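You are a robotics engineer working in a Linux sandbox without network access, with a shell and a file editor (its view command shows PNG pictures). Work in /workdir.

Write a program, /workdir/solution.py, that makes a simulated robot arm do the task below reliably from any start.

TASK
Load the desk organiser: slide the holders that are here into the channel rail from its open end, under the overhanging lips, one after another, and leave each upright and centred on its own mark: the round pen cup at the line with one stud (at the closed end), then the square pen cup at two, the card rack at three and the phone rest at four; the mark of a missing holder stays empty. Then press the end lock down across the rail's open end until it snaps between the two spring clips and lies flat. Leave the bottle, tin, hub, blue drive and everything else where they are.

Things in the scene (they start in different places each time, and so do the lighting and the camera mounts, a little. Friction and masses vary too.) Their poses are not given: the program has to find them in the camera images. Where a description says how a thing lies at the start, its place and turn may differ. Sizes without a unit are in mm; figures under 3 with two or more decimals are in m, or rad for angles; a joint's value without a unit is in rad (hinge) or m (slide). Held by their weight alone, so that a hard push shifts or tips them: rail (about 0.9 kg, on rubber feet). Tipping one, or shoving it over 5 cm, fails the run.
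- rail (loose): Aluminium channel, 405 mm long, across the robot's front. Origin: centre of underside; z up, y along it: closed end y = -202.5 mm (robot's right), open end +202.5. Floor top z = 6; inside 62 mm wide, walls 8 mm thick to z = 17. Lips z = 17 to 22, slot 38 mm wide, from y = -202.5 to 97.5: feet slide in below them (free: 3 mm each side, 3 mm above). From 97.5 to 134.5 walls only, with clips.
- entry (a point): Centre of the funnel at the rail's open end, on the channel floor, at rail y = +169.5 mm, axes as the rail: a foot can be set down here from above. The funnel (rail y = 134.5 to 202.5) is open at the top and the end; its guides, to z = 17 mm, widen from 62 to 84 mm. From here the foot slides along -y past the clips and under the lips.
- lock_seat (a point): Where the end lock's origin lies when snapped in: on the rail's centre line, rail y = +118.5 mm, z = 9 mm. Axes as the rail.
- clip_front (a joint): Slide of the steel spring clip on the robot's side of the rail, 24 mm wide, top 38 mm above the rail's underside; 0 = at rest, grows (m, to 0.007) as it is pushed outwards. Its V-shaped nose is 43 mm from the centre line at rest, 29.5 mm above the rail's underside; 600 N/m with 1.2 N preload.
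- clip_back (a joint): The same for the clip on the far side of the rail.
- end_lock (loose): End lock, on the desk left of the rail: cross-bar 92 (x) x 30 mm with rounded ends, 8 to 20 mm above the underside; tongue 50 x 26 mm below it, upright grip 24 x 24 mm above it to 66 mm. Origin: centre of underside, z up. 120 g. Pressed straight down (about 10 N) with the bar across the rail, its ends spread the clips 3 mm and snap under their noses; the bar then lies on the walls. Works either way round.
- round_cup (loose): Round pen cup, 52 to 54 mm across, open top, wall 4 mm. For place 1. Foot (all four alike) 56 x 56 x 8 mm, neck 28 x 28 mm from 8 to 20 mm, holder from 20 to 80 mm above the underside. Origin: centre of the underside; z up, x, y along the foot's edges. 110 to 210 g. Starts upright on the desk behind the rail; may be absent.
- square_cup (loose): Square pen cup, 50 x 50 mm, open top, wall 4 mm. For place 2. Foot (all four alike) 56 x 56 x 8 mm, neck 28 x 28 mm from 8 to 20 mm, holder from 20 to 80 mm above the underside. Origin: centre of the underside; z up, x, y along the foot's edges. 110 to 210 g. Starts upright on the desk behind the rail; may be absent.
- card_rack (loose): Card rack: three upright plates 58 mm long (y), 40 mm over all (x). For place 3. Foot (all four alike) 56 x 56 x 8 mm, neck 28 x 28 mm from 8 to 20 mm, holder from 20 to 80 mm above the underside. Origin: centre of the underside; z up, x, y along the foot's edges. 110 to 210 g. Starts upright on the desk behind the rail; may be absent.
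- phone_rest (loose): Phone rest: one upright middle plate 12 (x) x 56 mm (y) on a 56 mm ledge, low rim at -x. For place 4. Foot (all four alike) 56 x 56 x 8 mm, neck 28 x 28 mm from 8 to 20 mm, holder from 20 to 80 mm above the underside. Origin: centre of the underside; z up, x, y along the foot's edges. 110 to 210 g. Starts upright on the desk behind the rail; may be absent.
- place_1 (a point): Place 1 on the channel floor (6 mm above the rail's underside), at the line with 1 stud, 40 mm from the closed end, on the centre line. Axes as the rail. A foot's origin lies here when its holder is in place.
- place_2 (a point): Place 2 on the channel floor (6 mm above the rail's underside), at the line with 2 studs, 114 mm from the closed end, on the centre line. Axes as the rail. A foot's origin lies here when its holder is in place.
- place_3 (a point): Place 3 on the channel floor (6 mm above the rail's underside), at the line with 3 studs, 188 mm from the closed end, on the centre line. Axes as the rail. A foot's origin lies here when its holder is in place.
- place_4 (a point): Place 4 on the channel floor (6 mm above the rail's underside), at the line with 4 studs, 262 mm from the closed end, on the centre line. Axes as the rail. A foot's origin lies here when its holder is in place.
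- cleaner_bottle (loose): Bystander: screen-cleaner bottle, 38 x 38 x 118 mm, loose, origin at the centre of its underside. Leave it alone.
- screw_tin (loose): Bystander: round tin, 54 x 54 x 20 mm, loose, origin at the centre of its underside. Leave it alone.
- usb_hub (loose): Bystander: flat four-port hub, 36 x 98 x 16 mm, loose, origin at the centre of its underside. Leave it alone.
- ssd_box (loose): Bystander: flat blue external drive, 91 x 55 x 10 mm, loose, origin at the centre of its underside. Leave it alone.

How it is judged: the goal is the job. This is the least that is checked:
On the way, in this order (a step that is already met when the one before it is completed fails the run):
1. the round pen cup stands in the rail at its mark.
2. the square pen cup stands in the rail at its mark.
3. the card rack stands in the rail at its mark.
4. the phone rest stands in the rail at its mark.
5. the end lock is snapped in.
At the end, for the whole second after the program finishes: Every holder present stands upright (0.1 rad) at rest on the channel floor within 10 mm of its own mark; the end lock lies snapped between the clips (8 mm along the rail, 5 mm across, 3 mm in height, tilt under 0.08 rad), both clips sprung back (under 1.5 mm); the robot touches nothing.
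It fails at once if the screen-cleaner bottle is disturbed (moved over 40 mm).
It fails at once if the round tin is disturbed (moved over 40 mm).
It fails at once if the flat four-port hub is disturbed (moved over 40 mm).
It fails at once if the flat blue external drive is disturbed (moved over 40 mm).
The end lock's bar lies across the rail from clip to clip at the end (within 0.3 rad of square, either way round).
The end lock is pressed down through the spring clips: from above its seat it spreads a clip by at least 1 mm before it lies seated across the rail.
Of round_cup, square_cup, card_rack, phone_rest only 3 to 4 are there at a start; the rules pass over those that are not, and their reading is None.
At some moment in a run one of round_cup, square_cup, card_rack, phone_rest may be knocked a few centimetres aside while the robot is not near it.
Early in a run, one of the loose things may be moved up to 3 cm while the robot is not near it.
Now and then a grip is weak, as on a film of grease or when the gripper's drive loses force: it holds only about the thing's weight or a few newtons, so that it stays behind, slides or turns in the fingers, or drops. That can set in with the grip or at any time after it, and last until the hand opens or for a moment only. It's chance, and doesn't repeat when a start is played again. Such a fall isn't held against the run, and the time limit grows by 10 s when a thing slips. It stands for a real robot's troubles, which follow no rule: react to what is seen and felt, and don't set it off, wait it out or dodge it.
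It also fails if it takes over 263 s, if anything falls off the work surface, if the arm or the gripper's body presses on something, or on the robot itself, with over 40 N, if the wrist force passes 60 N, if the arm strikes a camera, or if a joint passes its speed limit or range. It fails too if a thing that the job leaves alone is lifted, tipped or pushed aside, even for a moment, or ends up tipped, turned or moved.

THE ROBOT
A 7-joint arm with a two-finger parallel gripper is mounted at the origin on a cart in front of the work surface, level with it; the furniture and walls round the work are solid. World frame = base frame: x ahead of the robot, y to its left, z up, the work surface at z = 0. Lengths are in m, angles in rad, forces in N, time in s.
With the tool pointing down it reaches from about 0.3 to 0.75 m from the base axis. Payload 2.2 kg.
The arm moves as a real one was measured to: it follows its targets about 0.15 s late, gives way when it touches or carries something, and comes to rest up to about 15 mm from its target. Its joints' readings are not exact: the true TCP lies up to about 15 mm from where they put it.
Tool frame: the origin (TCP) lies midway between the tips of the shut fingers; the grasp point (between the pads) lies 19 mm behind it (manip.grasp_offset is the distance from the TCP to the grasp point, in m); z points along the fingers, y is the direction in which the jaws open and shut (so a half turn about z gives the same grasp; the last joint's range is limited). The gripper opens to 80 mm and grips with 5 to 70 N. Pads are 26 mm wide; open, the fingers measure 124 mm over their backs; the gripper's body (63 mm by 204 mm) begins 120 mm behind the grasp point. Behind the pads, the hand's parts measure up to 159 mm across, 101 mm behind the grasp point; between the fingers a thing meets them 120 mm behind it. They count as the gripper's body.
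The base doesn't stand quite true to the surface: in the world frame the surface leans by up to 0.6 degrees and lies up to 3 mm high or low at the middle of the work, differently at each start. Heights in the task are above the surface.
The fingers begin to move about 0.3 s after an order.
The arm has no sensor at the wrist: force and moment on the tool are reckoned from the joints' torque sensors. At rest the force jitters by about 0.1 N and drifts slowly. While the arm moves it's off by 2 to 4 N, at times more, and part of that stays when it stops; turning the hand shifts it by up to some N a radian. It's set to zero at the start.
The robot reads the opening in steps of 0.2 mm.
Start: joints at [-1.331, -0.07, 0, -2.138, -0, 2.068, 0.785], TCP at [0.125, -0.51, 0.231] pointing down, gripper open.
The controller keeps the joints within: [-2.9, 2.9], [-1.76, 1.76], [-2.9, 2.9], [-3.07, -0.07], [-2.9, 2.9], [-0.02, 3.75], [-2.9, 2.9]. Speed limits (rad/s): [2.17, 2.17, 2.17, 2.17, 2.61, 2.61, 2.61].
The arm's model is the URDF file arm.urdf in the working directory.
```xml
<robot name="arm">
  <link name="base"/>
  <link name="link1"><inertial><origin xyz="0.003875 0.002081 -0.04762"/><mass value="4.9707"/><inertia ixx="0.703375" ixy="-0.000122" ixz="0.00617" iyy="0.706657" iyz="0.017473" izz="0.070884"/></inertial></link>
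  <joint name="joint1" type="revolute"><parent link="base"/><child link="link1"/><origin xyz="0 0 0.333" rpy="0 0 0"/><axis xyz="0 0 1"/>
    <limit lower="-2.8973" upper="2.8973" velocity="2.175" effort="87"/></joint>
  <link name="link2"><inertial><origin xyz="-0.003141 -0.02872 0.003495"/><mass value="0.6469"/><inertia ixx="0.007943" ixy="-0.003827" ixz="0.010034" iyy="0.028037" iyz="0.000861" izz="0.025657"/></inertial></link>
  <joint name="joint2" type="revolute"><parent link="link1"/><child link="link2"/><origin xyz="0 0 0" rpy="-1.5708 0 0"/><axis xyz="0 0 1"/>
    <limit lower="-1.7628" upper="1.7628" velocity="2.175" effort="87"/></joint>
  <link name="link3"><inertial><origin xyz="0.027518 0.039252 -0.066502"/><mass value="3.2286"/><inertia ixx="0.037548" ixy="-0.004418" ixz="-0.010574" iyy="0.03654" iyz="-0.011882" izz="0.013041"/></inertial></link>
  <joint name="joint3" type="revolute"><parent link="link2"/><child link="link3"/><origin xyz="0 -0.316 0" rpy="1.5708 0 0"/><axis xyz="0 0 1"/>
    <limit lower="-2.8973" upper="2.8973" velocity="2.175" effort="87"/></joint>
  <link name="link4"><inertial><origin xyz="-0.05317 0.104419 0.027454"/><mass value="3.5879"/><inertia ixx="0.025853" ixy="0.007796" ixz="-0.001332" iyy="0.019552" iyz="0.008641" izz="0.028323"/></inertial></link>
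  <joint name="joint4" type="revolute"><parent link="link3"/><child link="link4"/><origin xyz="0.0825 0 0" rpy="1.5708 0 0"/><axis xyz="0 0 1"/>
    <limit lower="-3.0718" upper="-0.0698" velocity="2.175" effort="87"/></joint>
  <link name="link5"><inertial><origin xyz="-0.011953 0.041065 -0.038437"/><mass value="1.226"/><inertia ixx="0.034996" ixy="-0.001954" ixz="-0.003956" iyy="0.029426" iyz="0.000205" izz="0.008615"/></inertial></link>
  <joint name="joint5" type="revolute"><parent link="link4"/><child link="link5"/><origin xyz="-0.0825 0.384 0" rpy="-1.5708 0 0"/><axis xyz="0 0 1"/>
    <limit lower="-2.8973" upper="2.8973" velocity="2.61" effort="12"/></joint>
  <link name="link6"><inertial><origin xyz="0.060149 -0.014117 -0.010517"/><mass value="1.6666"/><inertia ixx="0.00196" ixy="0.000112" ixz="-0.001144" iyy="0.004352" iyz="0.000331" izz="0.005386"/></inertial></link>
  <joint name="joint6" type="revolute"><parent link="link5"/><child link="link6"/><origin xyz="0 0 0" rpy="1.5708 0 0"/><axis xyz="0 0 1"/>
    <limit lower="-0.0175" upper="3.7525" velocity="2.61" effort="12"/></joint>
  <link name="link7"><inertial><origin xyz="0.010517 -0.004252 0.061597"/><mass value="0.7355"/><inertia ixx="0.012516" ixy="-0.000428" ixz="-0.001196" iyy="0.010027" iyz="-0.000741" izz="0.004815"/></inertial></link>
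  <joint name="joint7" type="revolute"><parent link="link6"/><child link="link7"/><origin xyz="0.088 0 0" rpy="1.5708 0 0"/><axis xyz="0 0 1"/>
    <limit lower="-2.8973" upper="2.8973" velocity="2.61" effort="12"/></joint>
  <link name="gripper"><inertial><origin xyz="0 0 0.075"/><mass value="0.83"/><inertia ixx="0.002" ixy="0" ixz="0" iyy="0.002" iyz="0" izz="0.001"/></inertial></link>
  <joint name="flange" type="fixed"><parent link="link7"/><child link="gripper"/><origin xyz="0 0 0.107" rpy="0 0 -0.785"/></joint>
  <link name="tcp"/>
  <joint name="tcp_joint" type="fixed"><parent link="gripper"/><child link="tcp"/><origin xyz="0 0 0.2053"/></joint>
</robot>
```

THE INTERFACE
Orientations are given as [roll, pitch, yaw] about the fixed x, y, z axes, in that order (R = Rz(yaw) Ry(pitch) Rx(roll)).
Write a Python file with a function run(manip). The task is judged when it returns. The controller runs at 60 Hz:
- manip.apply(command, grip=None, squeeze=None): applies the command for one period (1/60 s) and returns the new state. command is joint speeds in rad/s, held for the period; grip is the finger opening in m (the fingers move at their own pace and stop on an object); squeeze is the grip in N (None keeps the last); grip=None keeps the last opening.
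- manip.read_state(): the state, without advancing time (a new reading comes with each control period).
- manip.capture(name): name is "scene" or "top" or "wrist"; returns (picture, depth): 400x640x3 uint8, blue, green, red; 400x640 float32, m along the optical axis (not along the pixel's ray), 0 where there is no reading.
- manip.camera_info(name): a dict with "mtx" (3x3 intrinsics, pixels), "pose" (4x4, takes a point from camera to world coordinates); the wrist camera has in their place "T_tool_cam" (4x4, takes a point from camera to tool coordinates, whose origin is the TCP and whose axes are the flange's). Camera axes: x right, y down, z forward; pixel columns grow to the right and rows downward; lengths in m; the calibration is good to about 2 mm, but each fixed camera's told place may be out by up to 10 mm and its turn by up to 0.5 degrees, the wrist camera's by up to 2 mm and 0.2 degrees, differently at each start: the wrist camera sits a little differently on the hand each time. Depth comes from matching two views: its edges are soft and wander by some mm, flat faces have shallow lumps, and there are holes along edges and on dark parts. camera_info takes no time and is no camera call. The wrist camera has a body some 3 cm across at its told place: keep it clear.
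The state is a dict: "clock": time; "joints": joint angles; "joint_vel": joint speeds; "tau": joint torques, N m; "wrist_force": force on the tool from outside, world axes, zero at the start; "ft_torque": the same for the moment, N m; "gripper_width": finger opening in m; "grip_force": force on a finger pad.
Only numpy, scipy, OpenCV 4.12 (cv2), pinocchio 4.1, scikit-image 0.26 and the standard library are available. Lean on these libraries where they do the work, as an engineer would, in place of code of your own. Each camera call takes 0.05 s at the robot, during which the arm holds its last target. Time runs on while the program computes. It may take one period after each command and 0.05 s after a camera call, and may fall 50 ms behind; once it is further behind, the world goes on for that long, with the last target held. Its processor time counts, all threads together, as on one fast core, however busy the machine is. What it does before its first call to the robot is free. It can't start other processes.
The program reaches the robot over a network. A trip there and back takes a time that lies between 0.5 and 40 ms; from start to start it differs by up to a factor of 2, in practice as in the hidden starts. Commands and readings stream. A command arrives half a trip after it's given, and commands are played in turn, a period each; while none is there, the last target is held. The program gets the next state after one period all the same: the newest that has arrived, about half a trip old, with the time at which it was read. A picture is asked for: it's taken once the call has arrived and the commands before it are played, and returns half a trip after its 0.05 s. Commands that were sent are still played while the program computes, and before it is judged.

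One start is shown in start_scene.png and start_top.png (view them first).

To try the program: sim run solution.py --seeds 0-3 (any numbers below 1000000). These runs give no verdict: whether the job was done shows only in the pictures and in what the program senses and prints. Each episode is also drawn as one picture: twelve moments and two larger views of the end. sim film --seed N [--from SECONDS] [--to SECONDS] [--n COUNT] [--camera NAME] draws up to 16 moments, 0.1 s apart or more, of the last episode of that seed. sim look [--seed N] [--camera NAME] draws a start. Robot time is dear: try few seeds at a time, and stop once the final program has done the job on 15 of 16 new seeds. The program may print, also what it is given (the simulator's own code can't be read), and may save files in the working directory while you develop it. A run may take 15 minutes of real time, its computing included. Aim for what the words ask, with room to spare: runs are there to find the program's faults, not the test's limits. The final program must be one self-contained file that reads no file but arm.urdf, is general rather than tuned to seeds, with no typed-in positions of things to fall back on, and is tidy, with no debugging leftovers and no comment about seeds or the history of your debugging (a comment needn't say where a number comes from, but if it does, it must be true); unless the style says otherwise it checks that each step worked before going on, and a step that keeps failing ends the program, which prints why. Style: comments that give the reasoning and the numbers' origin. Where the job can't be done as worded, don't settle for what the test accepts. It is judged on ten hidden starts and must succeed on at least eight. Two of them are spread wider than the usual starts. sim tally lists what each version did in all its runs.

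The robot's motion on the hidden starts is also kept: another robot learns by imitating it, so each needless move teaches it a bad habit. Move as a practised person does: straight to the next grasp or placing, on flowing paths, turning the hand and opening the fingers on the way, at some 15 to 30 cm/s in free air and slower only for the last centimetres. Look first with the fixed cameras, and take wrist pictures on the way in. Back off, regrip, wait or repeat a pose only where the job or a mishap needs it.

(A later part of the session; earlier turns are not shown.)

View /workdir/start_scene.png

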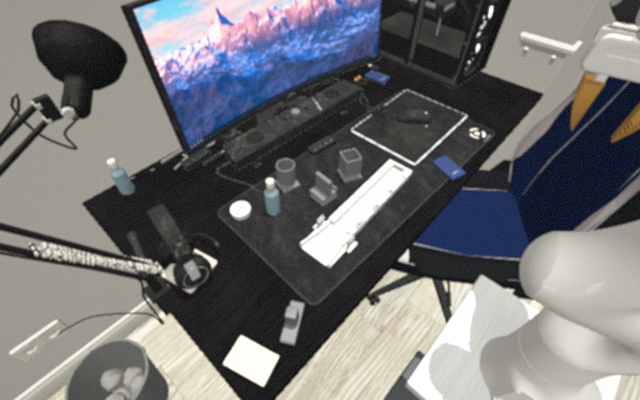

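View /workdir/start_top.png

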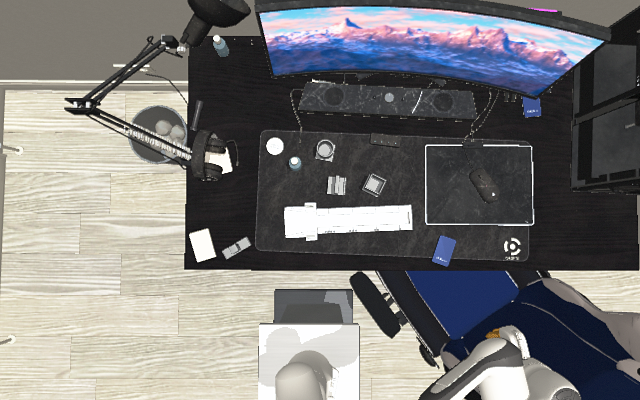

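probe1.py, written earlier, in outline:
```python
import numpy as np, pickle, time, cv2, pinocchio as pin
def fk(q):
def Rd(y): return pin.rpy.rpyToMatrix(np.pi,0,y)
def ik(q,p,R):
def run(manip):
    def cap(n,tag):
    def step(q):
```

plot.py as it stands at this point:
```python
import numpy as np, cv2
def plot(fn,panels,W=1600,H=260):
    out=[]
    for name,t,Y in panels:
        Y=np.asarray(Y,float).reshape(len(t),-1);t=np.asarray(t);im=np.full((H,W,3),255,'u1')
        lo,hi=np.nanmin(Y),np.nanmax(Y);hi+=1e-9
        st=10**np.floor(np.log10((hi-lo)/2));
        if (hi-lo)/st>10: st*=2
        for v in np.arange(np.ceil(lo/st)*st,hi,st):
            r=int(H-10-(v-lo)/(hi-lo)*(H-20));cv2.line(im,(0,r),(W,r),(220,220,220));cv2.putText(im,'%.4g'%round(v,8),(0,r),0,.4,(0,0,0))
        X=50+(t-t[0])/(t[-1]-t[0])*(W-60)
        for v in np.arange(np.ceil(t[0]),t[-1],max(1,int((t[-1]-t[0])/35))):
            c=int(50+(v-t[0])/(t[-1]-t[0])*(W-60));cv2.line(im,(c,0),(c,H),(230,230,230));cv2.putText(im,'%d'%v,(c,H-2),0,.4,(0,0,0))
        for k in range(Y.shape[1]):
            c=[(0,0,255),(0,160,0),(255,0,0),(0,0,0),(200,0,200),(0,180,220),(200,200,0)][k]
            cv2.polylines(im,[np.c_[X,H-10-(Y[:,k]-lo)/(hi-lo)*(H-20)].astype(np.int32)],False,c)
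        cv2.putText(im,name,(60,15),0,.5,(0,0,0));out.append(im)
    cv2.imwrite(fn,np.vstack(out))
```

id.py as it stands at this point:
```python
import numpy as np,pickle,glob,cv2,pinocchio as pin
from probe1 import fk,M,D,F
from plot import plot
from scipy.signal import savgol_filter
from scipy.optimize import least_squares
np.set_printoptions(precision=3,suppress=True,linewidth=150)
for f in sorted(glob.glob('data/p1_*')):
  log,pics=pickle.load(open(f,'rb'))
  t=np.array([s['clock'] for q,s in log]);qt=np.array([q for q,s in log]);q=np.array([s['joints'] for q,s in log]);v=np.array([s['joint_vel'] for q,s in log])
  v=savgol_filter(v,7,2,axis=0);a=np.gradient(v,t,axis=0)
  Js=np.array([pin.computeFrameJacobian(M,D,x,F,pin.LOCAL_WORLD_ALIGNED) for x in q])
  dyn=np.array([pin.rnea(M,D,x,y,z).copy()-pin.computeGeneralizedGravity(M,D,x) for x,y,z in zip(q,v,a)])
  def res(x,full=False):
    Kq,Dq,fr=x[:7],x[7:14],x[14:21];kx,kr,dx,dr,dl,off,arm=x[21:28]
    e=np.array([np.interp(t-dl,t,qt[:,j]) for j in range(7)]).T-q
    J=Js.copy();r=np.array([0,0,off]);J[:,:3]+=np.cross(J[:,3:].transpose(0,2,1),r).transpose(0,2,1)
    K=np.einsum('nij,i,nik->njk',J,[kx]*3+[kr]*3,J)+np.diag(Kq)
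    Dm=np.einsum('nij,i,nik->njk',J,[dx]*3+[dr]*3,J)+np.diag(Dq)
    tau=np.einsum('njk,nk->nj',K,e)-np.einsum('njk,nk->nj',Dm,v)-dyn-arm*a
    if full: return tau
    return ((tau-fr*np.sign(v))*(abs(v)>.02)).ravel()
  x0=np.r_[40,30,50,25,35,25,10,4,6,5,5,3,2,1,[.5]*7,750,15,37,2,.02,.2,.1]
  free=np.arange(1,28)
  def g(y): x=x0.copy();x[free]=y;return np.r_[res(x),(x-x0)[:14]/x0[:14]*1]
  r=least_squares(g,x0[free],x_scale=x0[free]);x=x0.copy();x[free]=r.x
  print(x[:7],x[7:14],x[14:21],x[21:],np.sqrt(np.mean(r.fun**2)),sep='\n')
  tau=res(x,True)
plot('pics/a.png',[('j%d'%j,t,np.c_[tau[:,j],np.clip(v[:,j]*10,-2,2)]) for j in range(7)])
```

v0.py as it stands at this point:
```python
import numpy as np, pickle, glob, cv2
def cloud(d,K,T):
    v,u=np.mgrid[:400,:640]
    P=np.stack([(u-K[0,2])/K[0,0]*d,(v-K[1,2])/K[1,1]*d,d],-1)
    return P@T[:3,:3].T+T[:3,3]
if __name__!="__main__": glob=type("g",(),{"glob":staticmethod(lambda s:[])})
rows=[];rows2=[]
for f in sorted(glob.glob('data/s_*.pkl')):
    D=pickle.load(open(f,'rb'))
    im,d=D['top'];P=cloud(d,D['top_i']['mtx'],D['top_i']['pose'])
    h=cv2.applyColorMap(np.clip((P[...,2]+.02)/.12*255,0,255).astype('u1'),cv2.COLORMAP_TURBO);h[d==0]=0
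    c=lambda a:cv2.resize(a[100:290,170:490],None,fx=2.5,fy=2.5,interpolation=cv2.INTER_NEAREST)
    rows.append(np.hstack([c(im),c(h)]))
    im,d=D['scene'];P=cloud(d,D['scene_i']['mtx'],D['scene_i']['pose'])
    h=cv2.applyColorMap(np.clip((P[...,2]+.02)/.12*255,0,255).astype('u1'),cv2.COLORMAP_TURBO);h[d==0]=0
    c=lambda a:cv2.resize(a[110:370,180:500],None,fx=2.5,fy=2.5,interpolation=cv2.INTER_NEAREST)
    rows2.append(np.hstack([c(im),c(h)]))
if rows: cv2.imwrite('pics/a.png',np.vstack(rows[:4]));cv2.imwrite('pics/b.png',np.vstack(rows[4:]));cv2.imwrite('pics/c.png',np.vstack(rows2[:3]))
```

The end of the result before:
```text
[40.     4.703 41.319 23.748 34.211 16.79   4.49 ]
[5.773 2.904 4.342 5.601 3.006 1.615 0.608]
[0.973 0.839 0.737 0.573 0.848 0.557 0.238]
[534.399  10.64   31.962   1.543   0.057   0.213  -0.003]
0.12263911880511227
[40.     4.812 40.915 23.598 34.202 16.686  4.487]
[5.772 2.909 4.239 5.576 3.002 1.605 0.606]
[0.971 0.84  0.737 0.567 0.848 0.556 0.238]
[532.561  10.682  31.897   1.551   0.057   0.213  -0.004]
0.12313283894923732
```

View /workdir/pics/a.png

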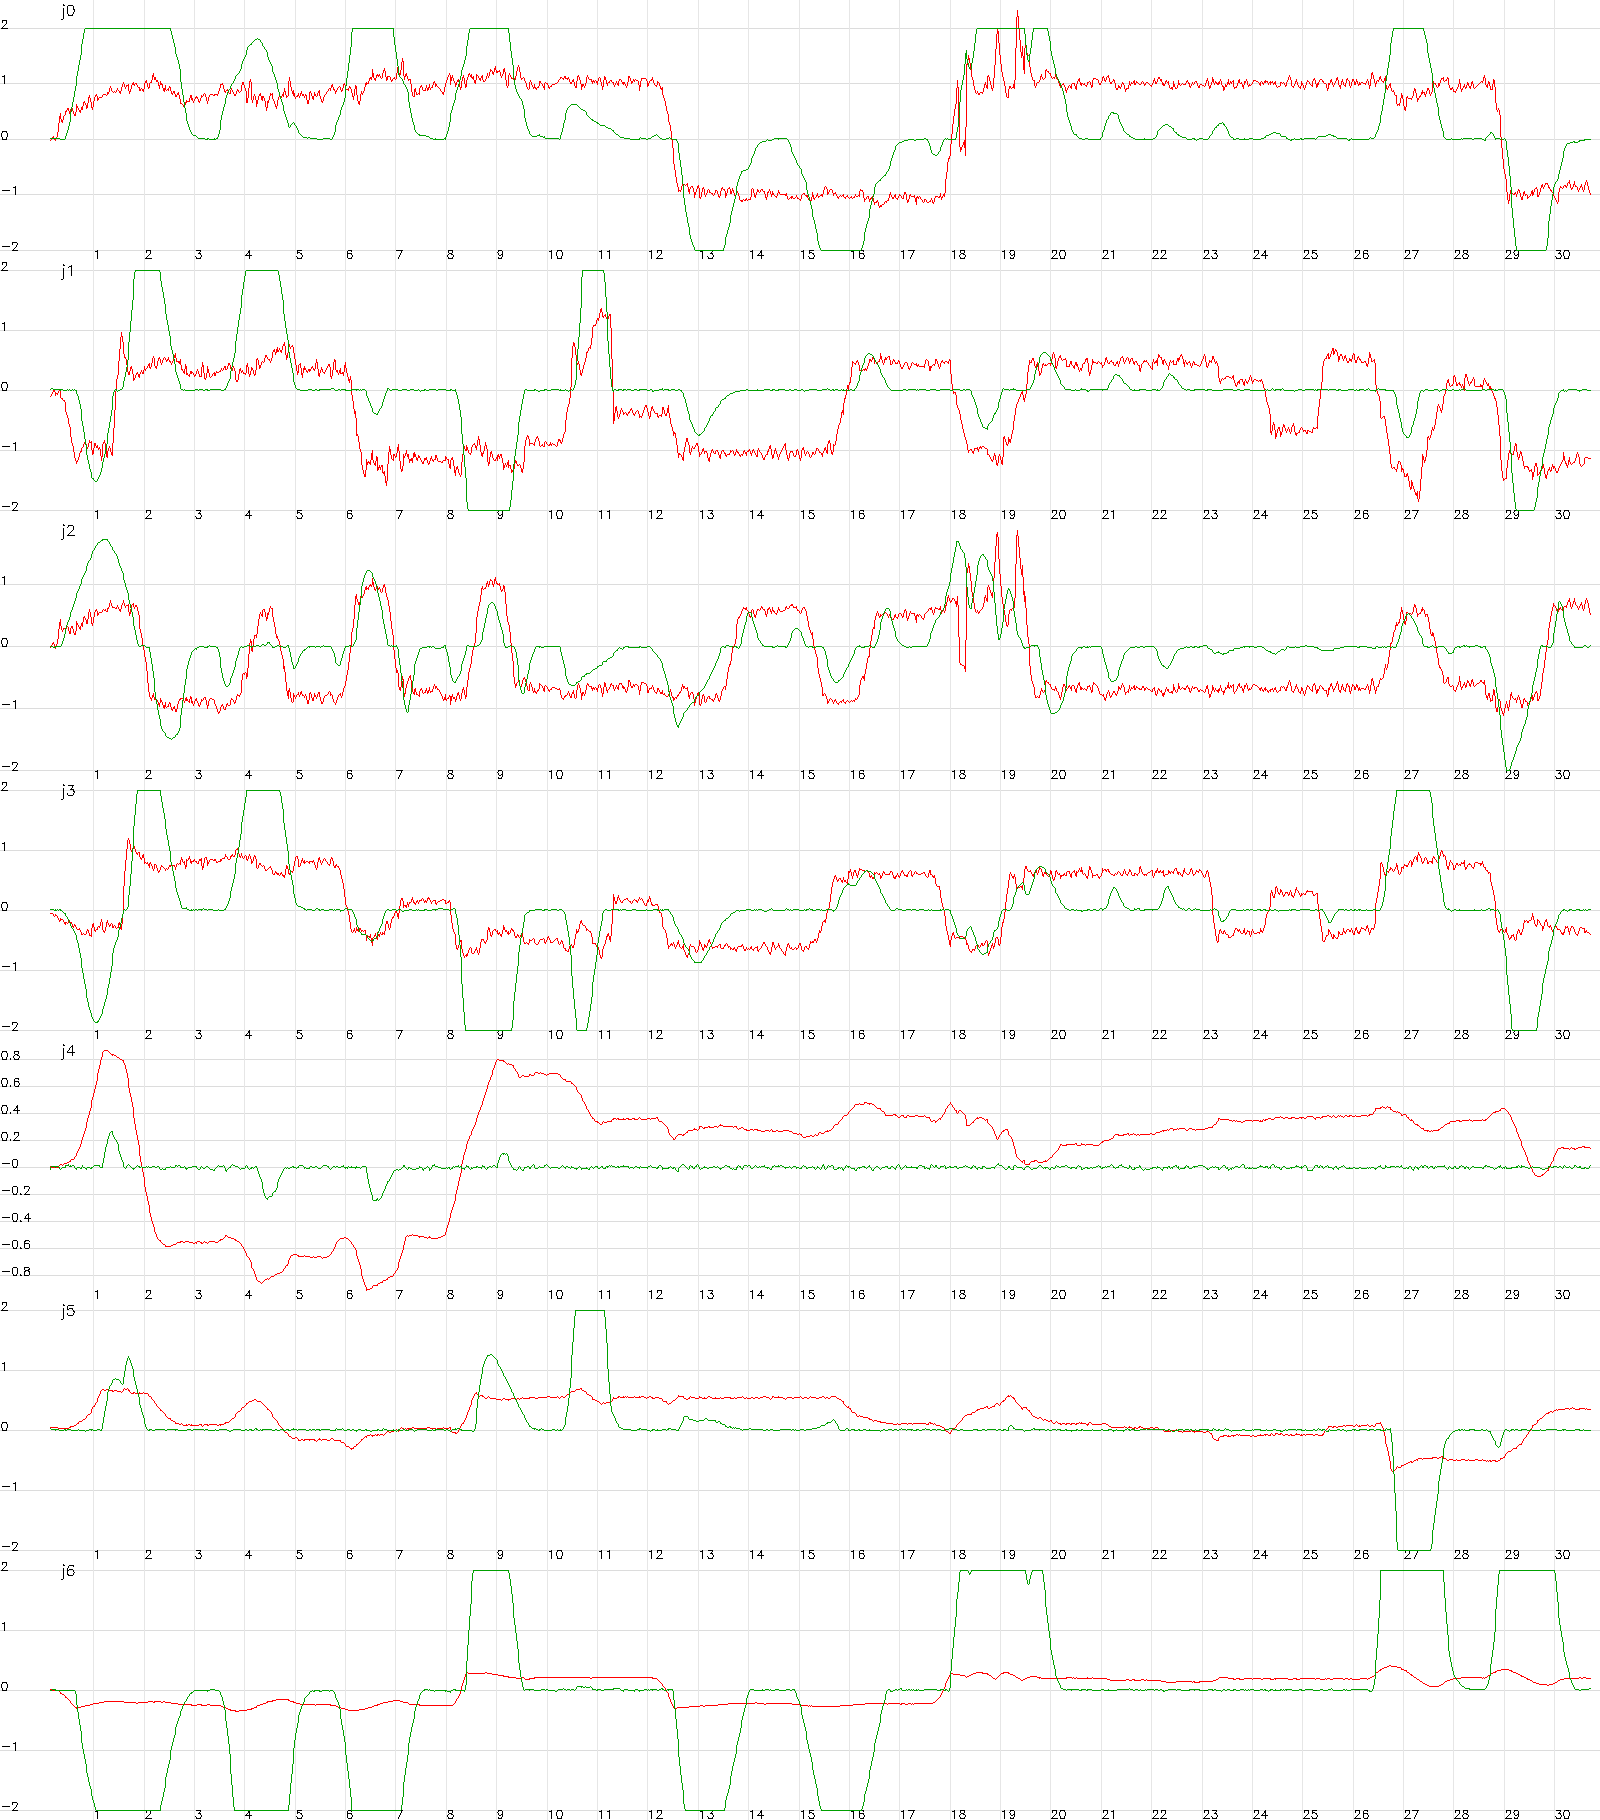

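```bash
cd /workdir; cat > probe2.py <<'E'
import numpy as np, pickle, time
from probe1 import *
def run(manip):
    log=[]
    q0=manip.read_state()['joints'].copy();q=q0.copy()
    qa=np.array([-.2,0.0,0,-2.1,0,2.1,0]);rng=np.random.default_rng(0)
    A=np.array([.15,.1,.15,.12,.25,.2,.4])[:,None]*np.array([.6,.4,.12]);W=rng.uniform(.7,1.3,(7,3))*np.array([1,2.3,5]);P=rng.uniform(0,6,(7,3))
    for k in range(60*22):
        t=k/60;u=min(t/2.5,1);u=u*u*(3-2*u);e=np.clip(min(t-2,22-t),0,1);e=e*e*(3-2*e)
        qn=q0+(qa-q0)*u+e*(A*np.sin(W*t+P)).sum(1)
        g=None
        if k==200:g=0.0
        if k==400:g=0.08
        if k==600:g=0.04
        if k==800:g=0.07
        s=manip.apply((qn-q)*60,grip=g);q=qn;log.append((q.copy(),s))
    pickle.dump((log,[]),open("data/p2_%d.pkl"%time.time_ns(),"wb"))
E
(sed -n 1,14p probe1.py; sed 1,2d probe2.py) > p2.py; sim run p2.py --seeds 2
cat > id2.py <<'E'
import numpy as np,pickle,glob,cv2,pinocchio as pin
from probe1 import fk,M,D,F
from plot import plot
from scipy.signal import savgol_filter
from scipy.optimize import least_squares
np.set_printoptions(precision=3,suppress=True,linewidth=150)
log,pics=pickle.load(open(sorted(glob.glob('data/p2_*'))[0],'rb'))
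t=np.array([s['clock'] for q,s in log]);qt=np.array([q for q,s in log]);q=np.array([s['joints'] for q,s in log]);v=np.array([s['joint_vel'] for q,s in log])
tm=np.array([s['tau'] for q,s in log])
v=savgol_filter(v,7,2,axis=0);a=savgol_filter(v,9,2,deriv=1,delta=1/60,axis=0)
Js=np.array([pin.computeFrameJacobian(M,D,x,F,pin.LOCAL_WORLD_ALIGNED) for x in q]);Z=np.array([fk(x)[:3,2] for x in q])
dyn=np.array([pin.rnea(M,D,x,y,z).copy()-pin.computeGeneralizedGravity(M,D,x) for x,y,z in zip(q,v,a)])
def res(x,full=False):
    Kq,Dq,fr,b=x[:7],x[7:14],x[14:21],x[21:28];kx,kr,dx,dr,dl,off,arm=x[28:]
    e=np.array([np.interp(t-dl,t,qt[:,j]) for j in range(7)]).T-q
    J=Js.copy();J[:,:3]+=np.cross(J[:,3:].transpose(0,2,1),-off*Z[:,None]).transpose(0,2,1)
    K=np.einsum('nij,i,nik->njk',J,[kx]*3+[kr]*3,J)+np.diag(Kq)
    Dm=np.einsum('nij,i,nik->njk',J,[dx]*3+[dr]*3,J)+np.diag(Dq)
    tau=np.einsum('njk,nk->nj',K,e)-np.einsum('njk,nk->nj',Dm,v)-dyn-arm*a-b
    if full: return tau
    return ((tau-fr*np.sign(v))*(abs(v)>.03)).ravel()
x0=np.r_[40,30,50,25,35,25,10,4,6,5,5,3,2,1,[.5]*7,[0.]*7,400,15,37,2,.04,.2,.1]
for free in (np.arange(1,35),np.r_[7:28,30:35]):
  def g(y): x=x0.copy();x[free]=y;return res(x)
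  r=least_squares(g,x0[free]);x=x0.copy();x[free]=r.x
  print(x[:7],x[7:14],x[14:21],x[21:28],x[28:],np.sqrt(np.mean(r.fun**2)),sep='\n')
tau=res(x,True)
plot('pics/a.png',[('j%d'%j,t,np.c_[tau[:,j],np.clip(v[:,j]*10,-2,2)]) for j in range(7)]+[('w',t,[s['gripper_width'] for _,s in log])],H=200)
E
python3 id2.py
```

View /workdir/pics/a.png

```text
seed 2: stopped at 0.00 s: the program stopped with an error, or used up its computing time (0.0 s)
  peaks (forces smoothed over 0.04 s; joint_speed as a share of its limit): {'wrist_N': 0.0, 'joint_speed': 0.0}
  printed:
    Traceback (most recent call last):
      File "/workdir/p2.py", line 15
        def run(manip):
        ^^^
    IndentationError: expected an indented block after function definition on line 14
1 run
Traceback (most recent call last):
  File "/workdir/id2.py", line 7, in <module>
    log,pics=pickle.load(open(sorted(glob.glob('data/p2_*'))[0],'rb'))
                              ~~~~~~~~~~~~~~~~~~~~~~~~~~~~~~^^^
IndexError: list index out of range
```

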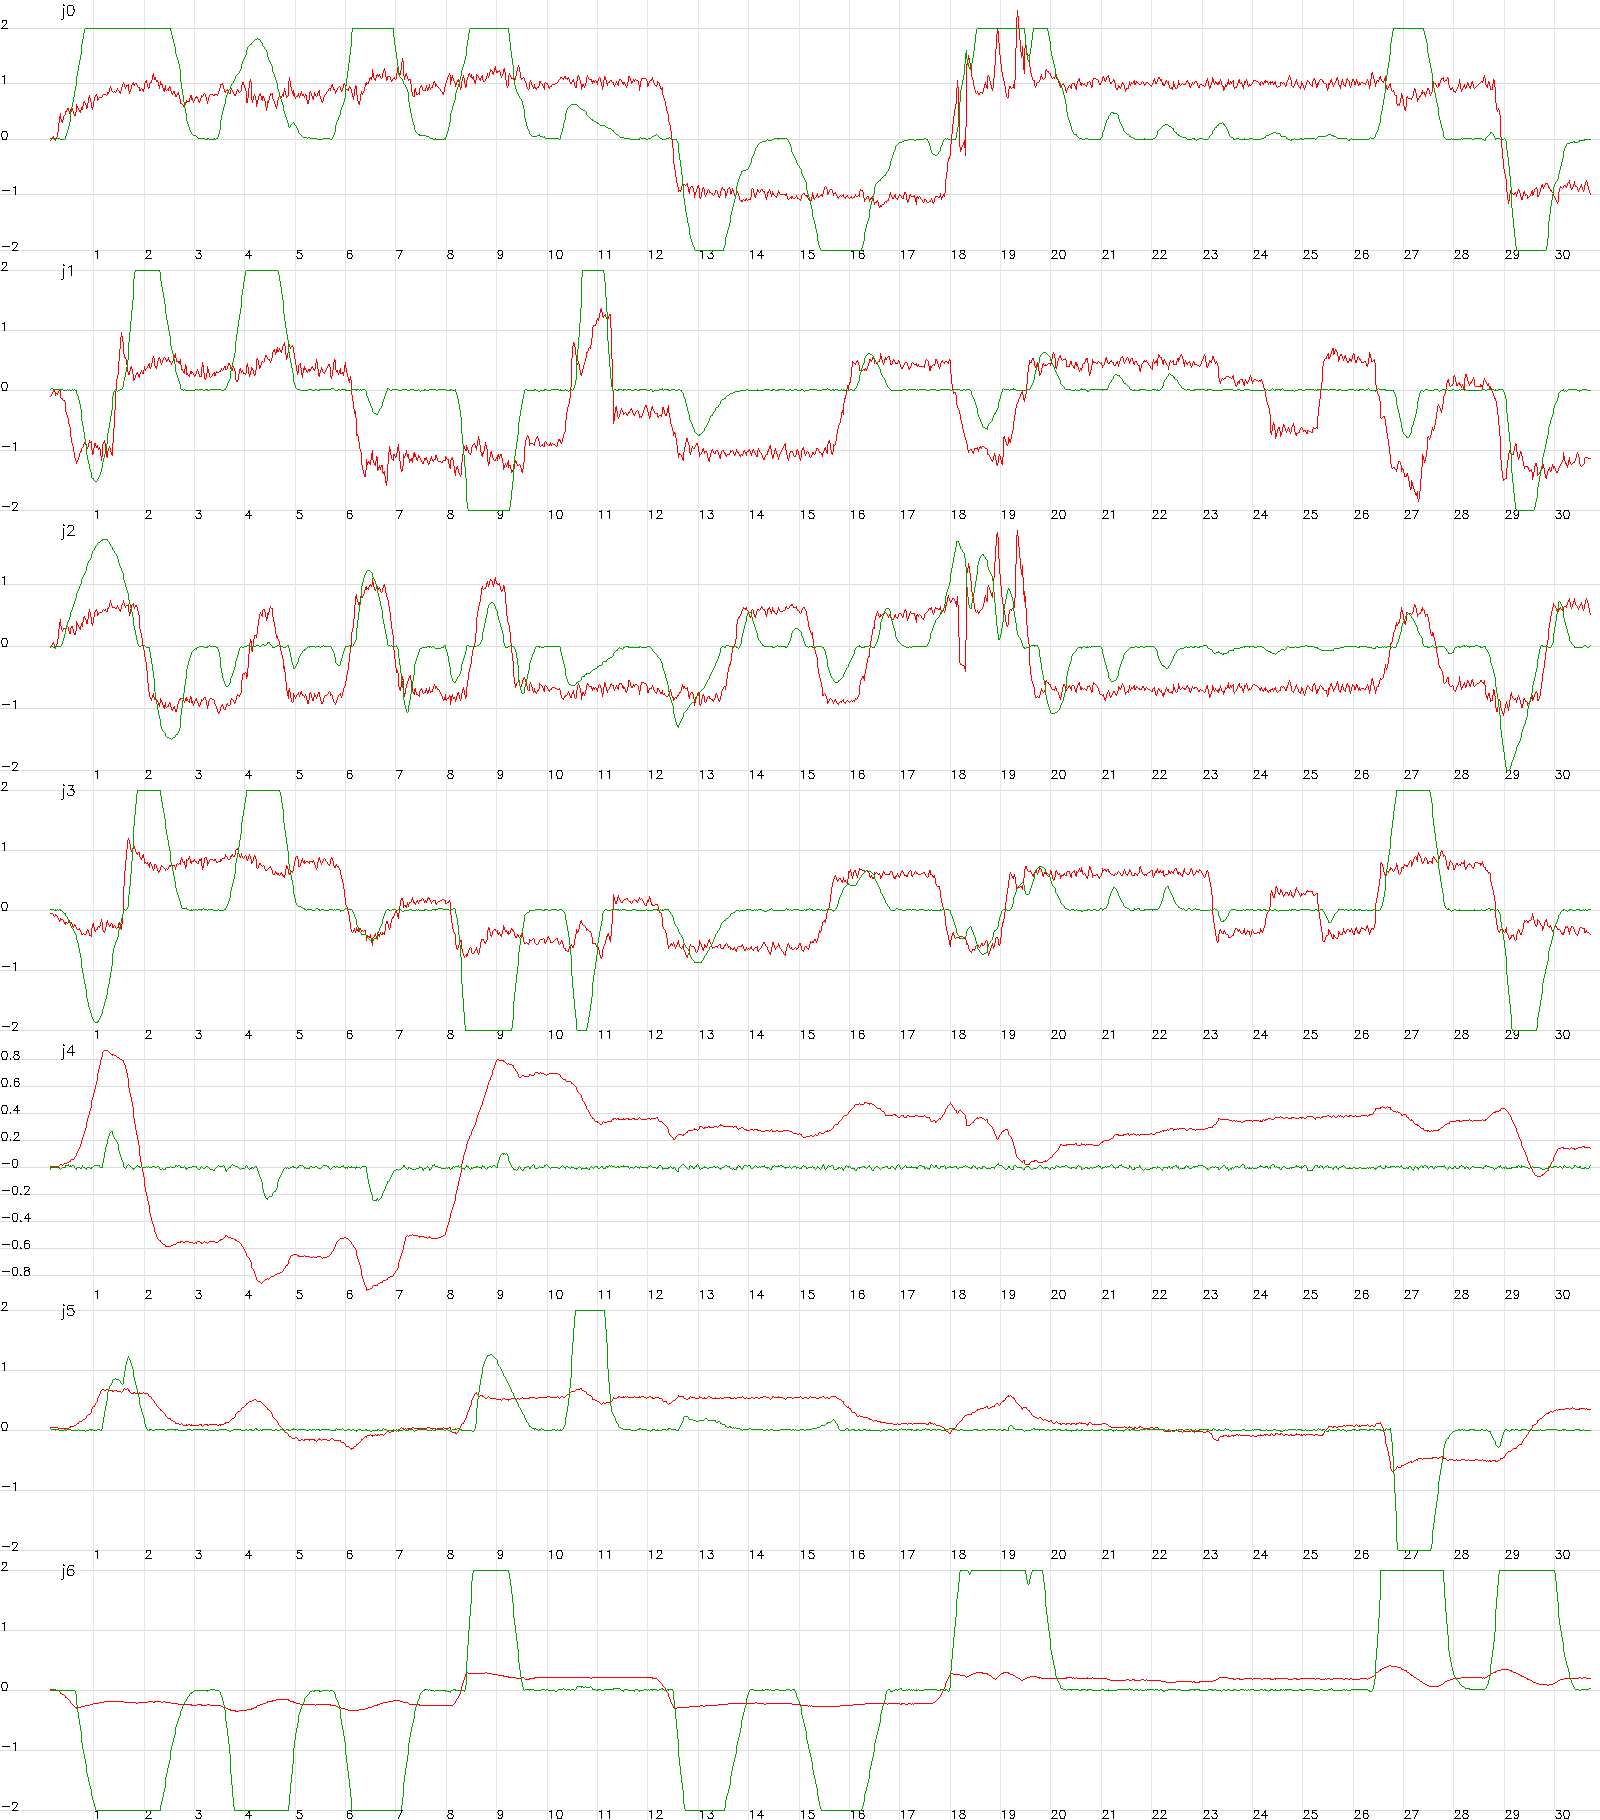

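```bash
cd /workdir; sed -i 2d probe2.py; sim run probe2.py --seeds 2; python3 id2.py
```

View /workdir/pics/a.png

```text
seed 2: ran (23.31 s)
  peaks (forces smoothed over 0.04 s; joint_speed as a share of its limit): {'wrist_N': 1.79, 'joint_speed': 0.31}
seed 2 drawn, picture: /workdir/pics/film_12_2.png
1 run
[40.    24.456 45.413 23.514 29.574 20.134 10.025]
[5.543 5.72  6.023 5.194 2.893 1.638 1.216]
[0.94  1.424 0.74  0.683 0.822 0.756 0.372]
[-0.125 -0.671 -0.18   0.295  0.006  0.015 -0.039]
[694.336  14.874  34.052   1.992   0.072   0.208   0.062]
0.04987822331815328
[40. 30. 50. 25. 35. 25. 10.]
[7.989 6.34  8.958 6.02  4.647 2.856 1.512]
[0.769 1.125 0.652 0.491 0.909 0.94  0.355]
[-0.041 -0.445 -0.095  0.156  0.023 -0.016 -0.037]
[400.     15.     25.995   2.597   0.037   0.211   0.176]
0.11536203912983678
```

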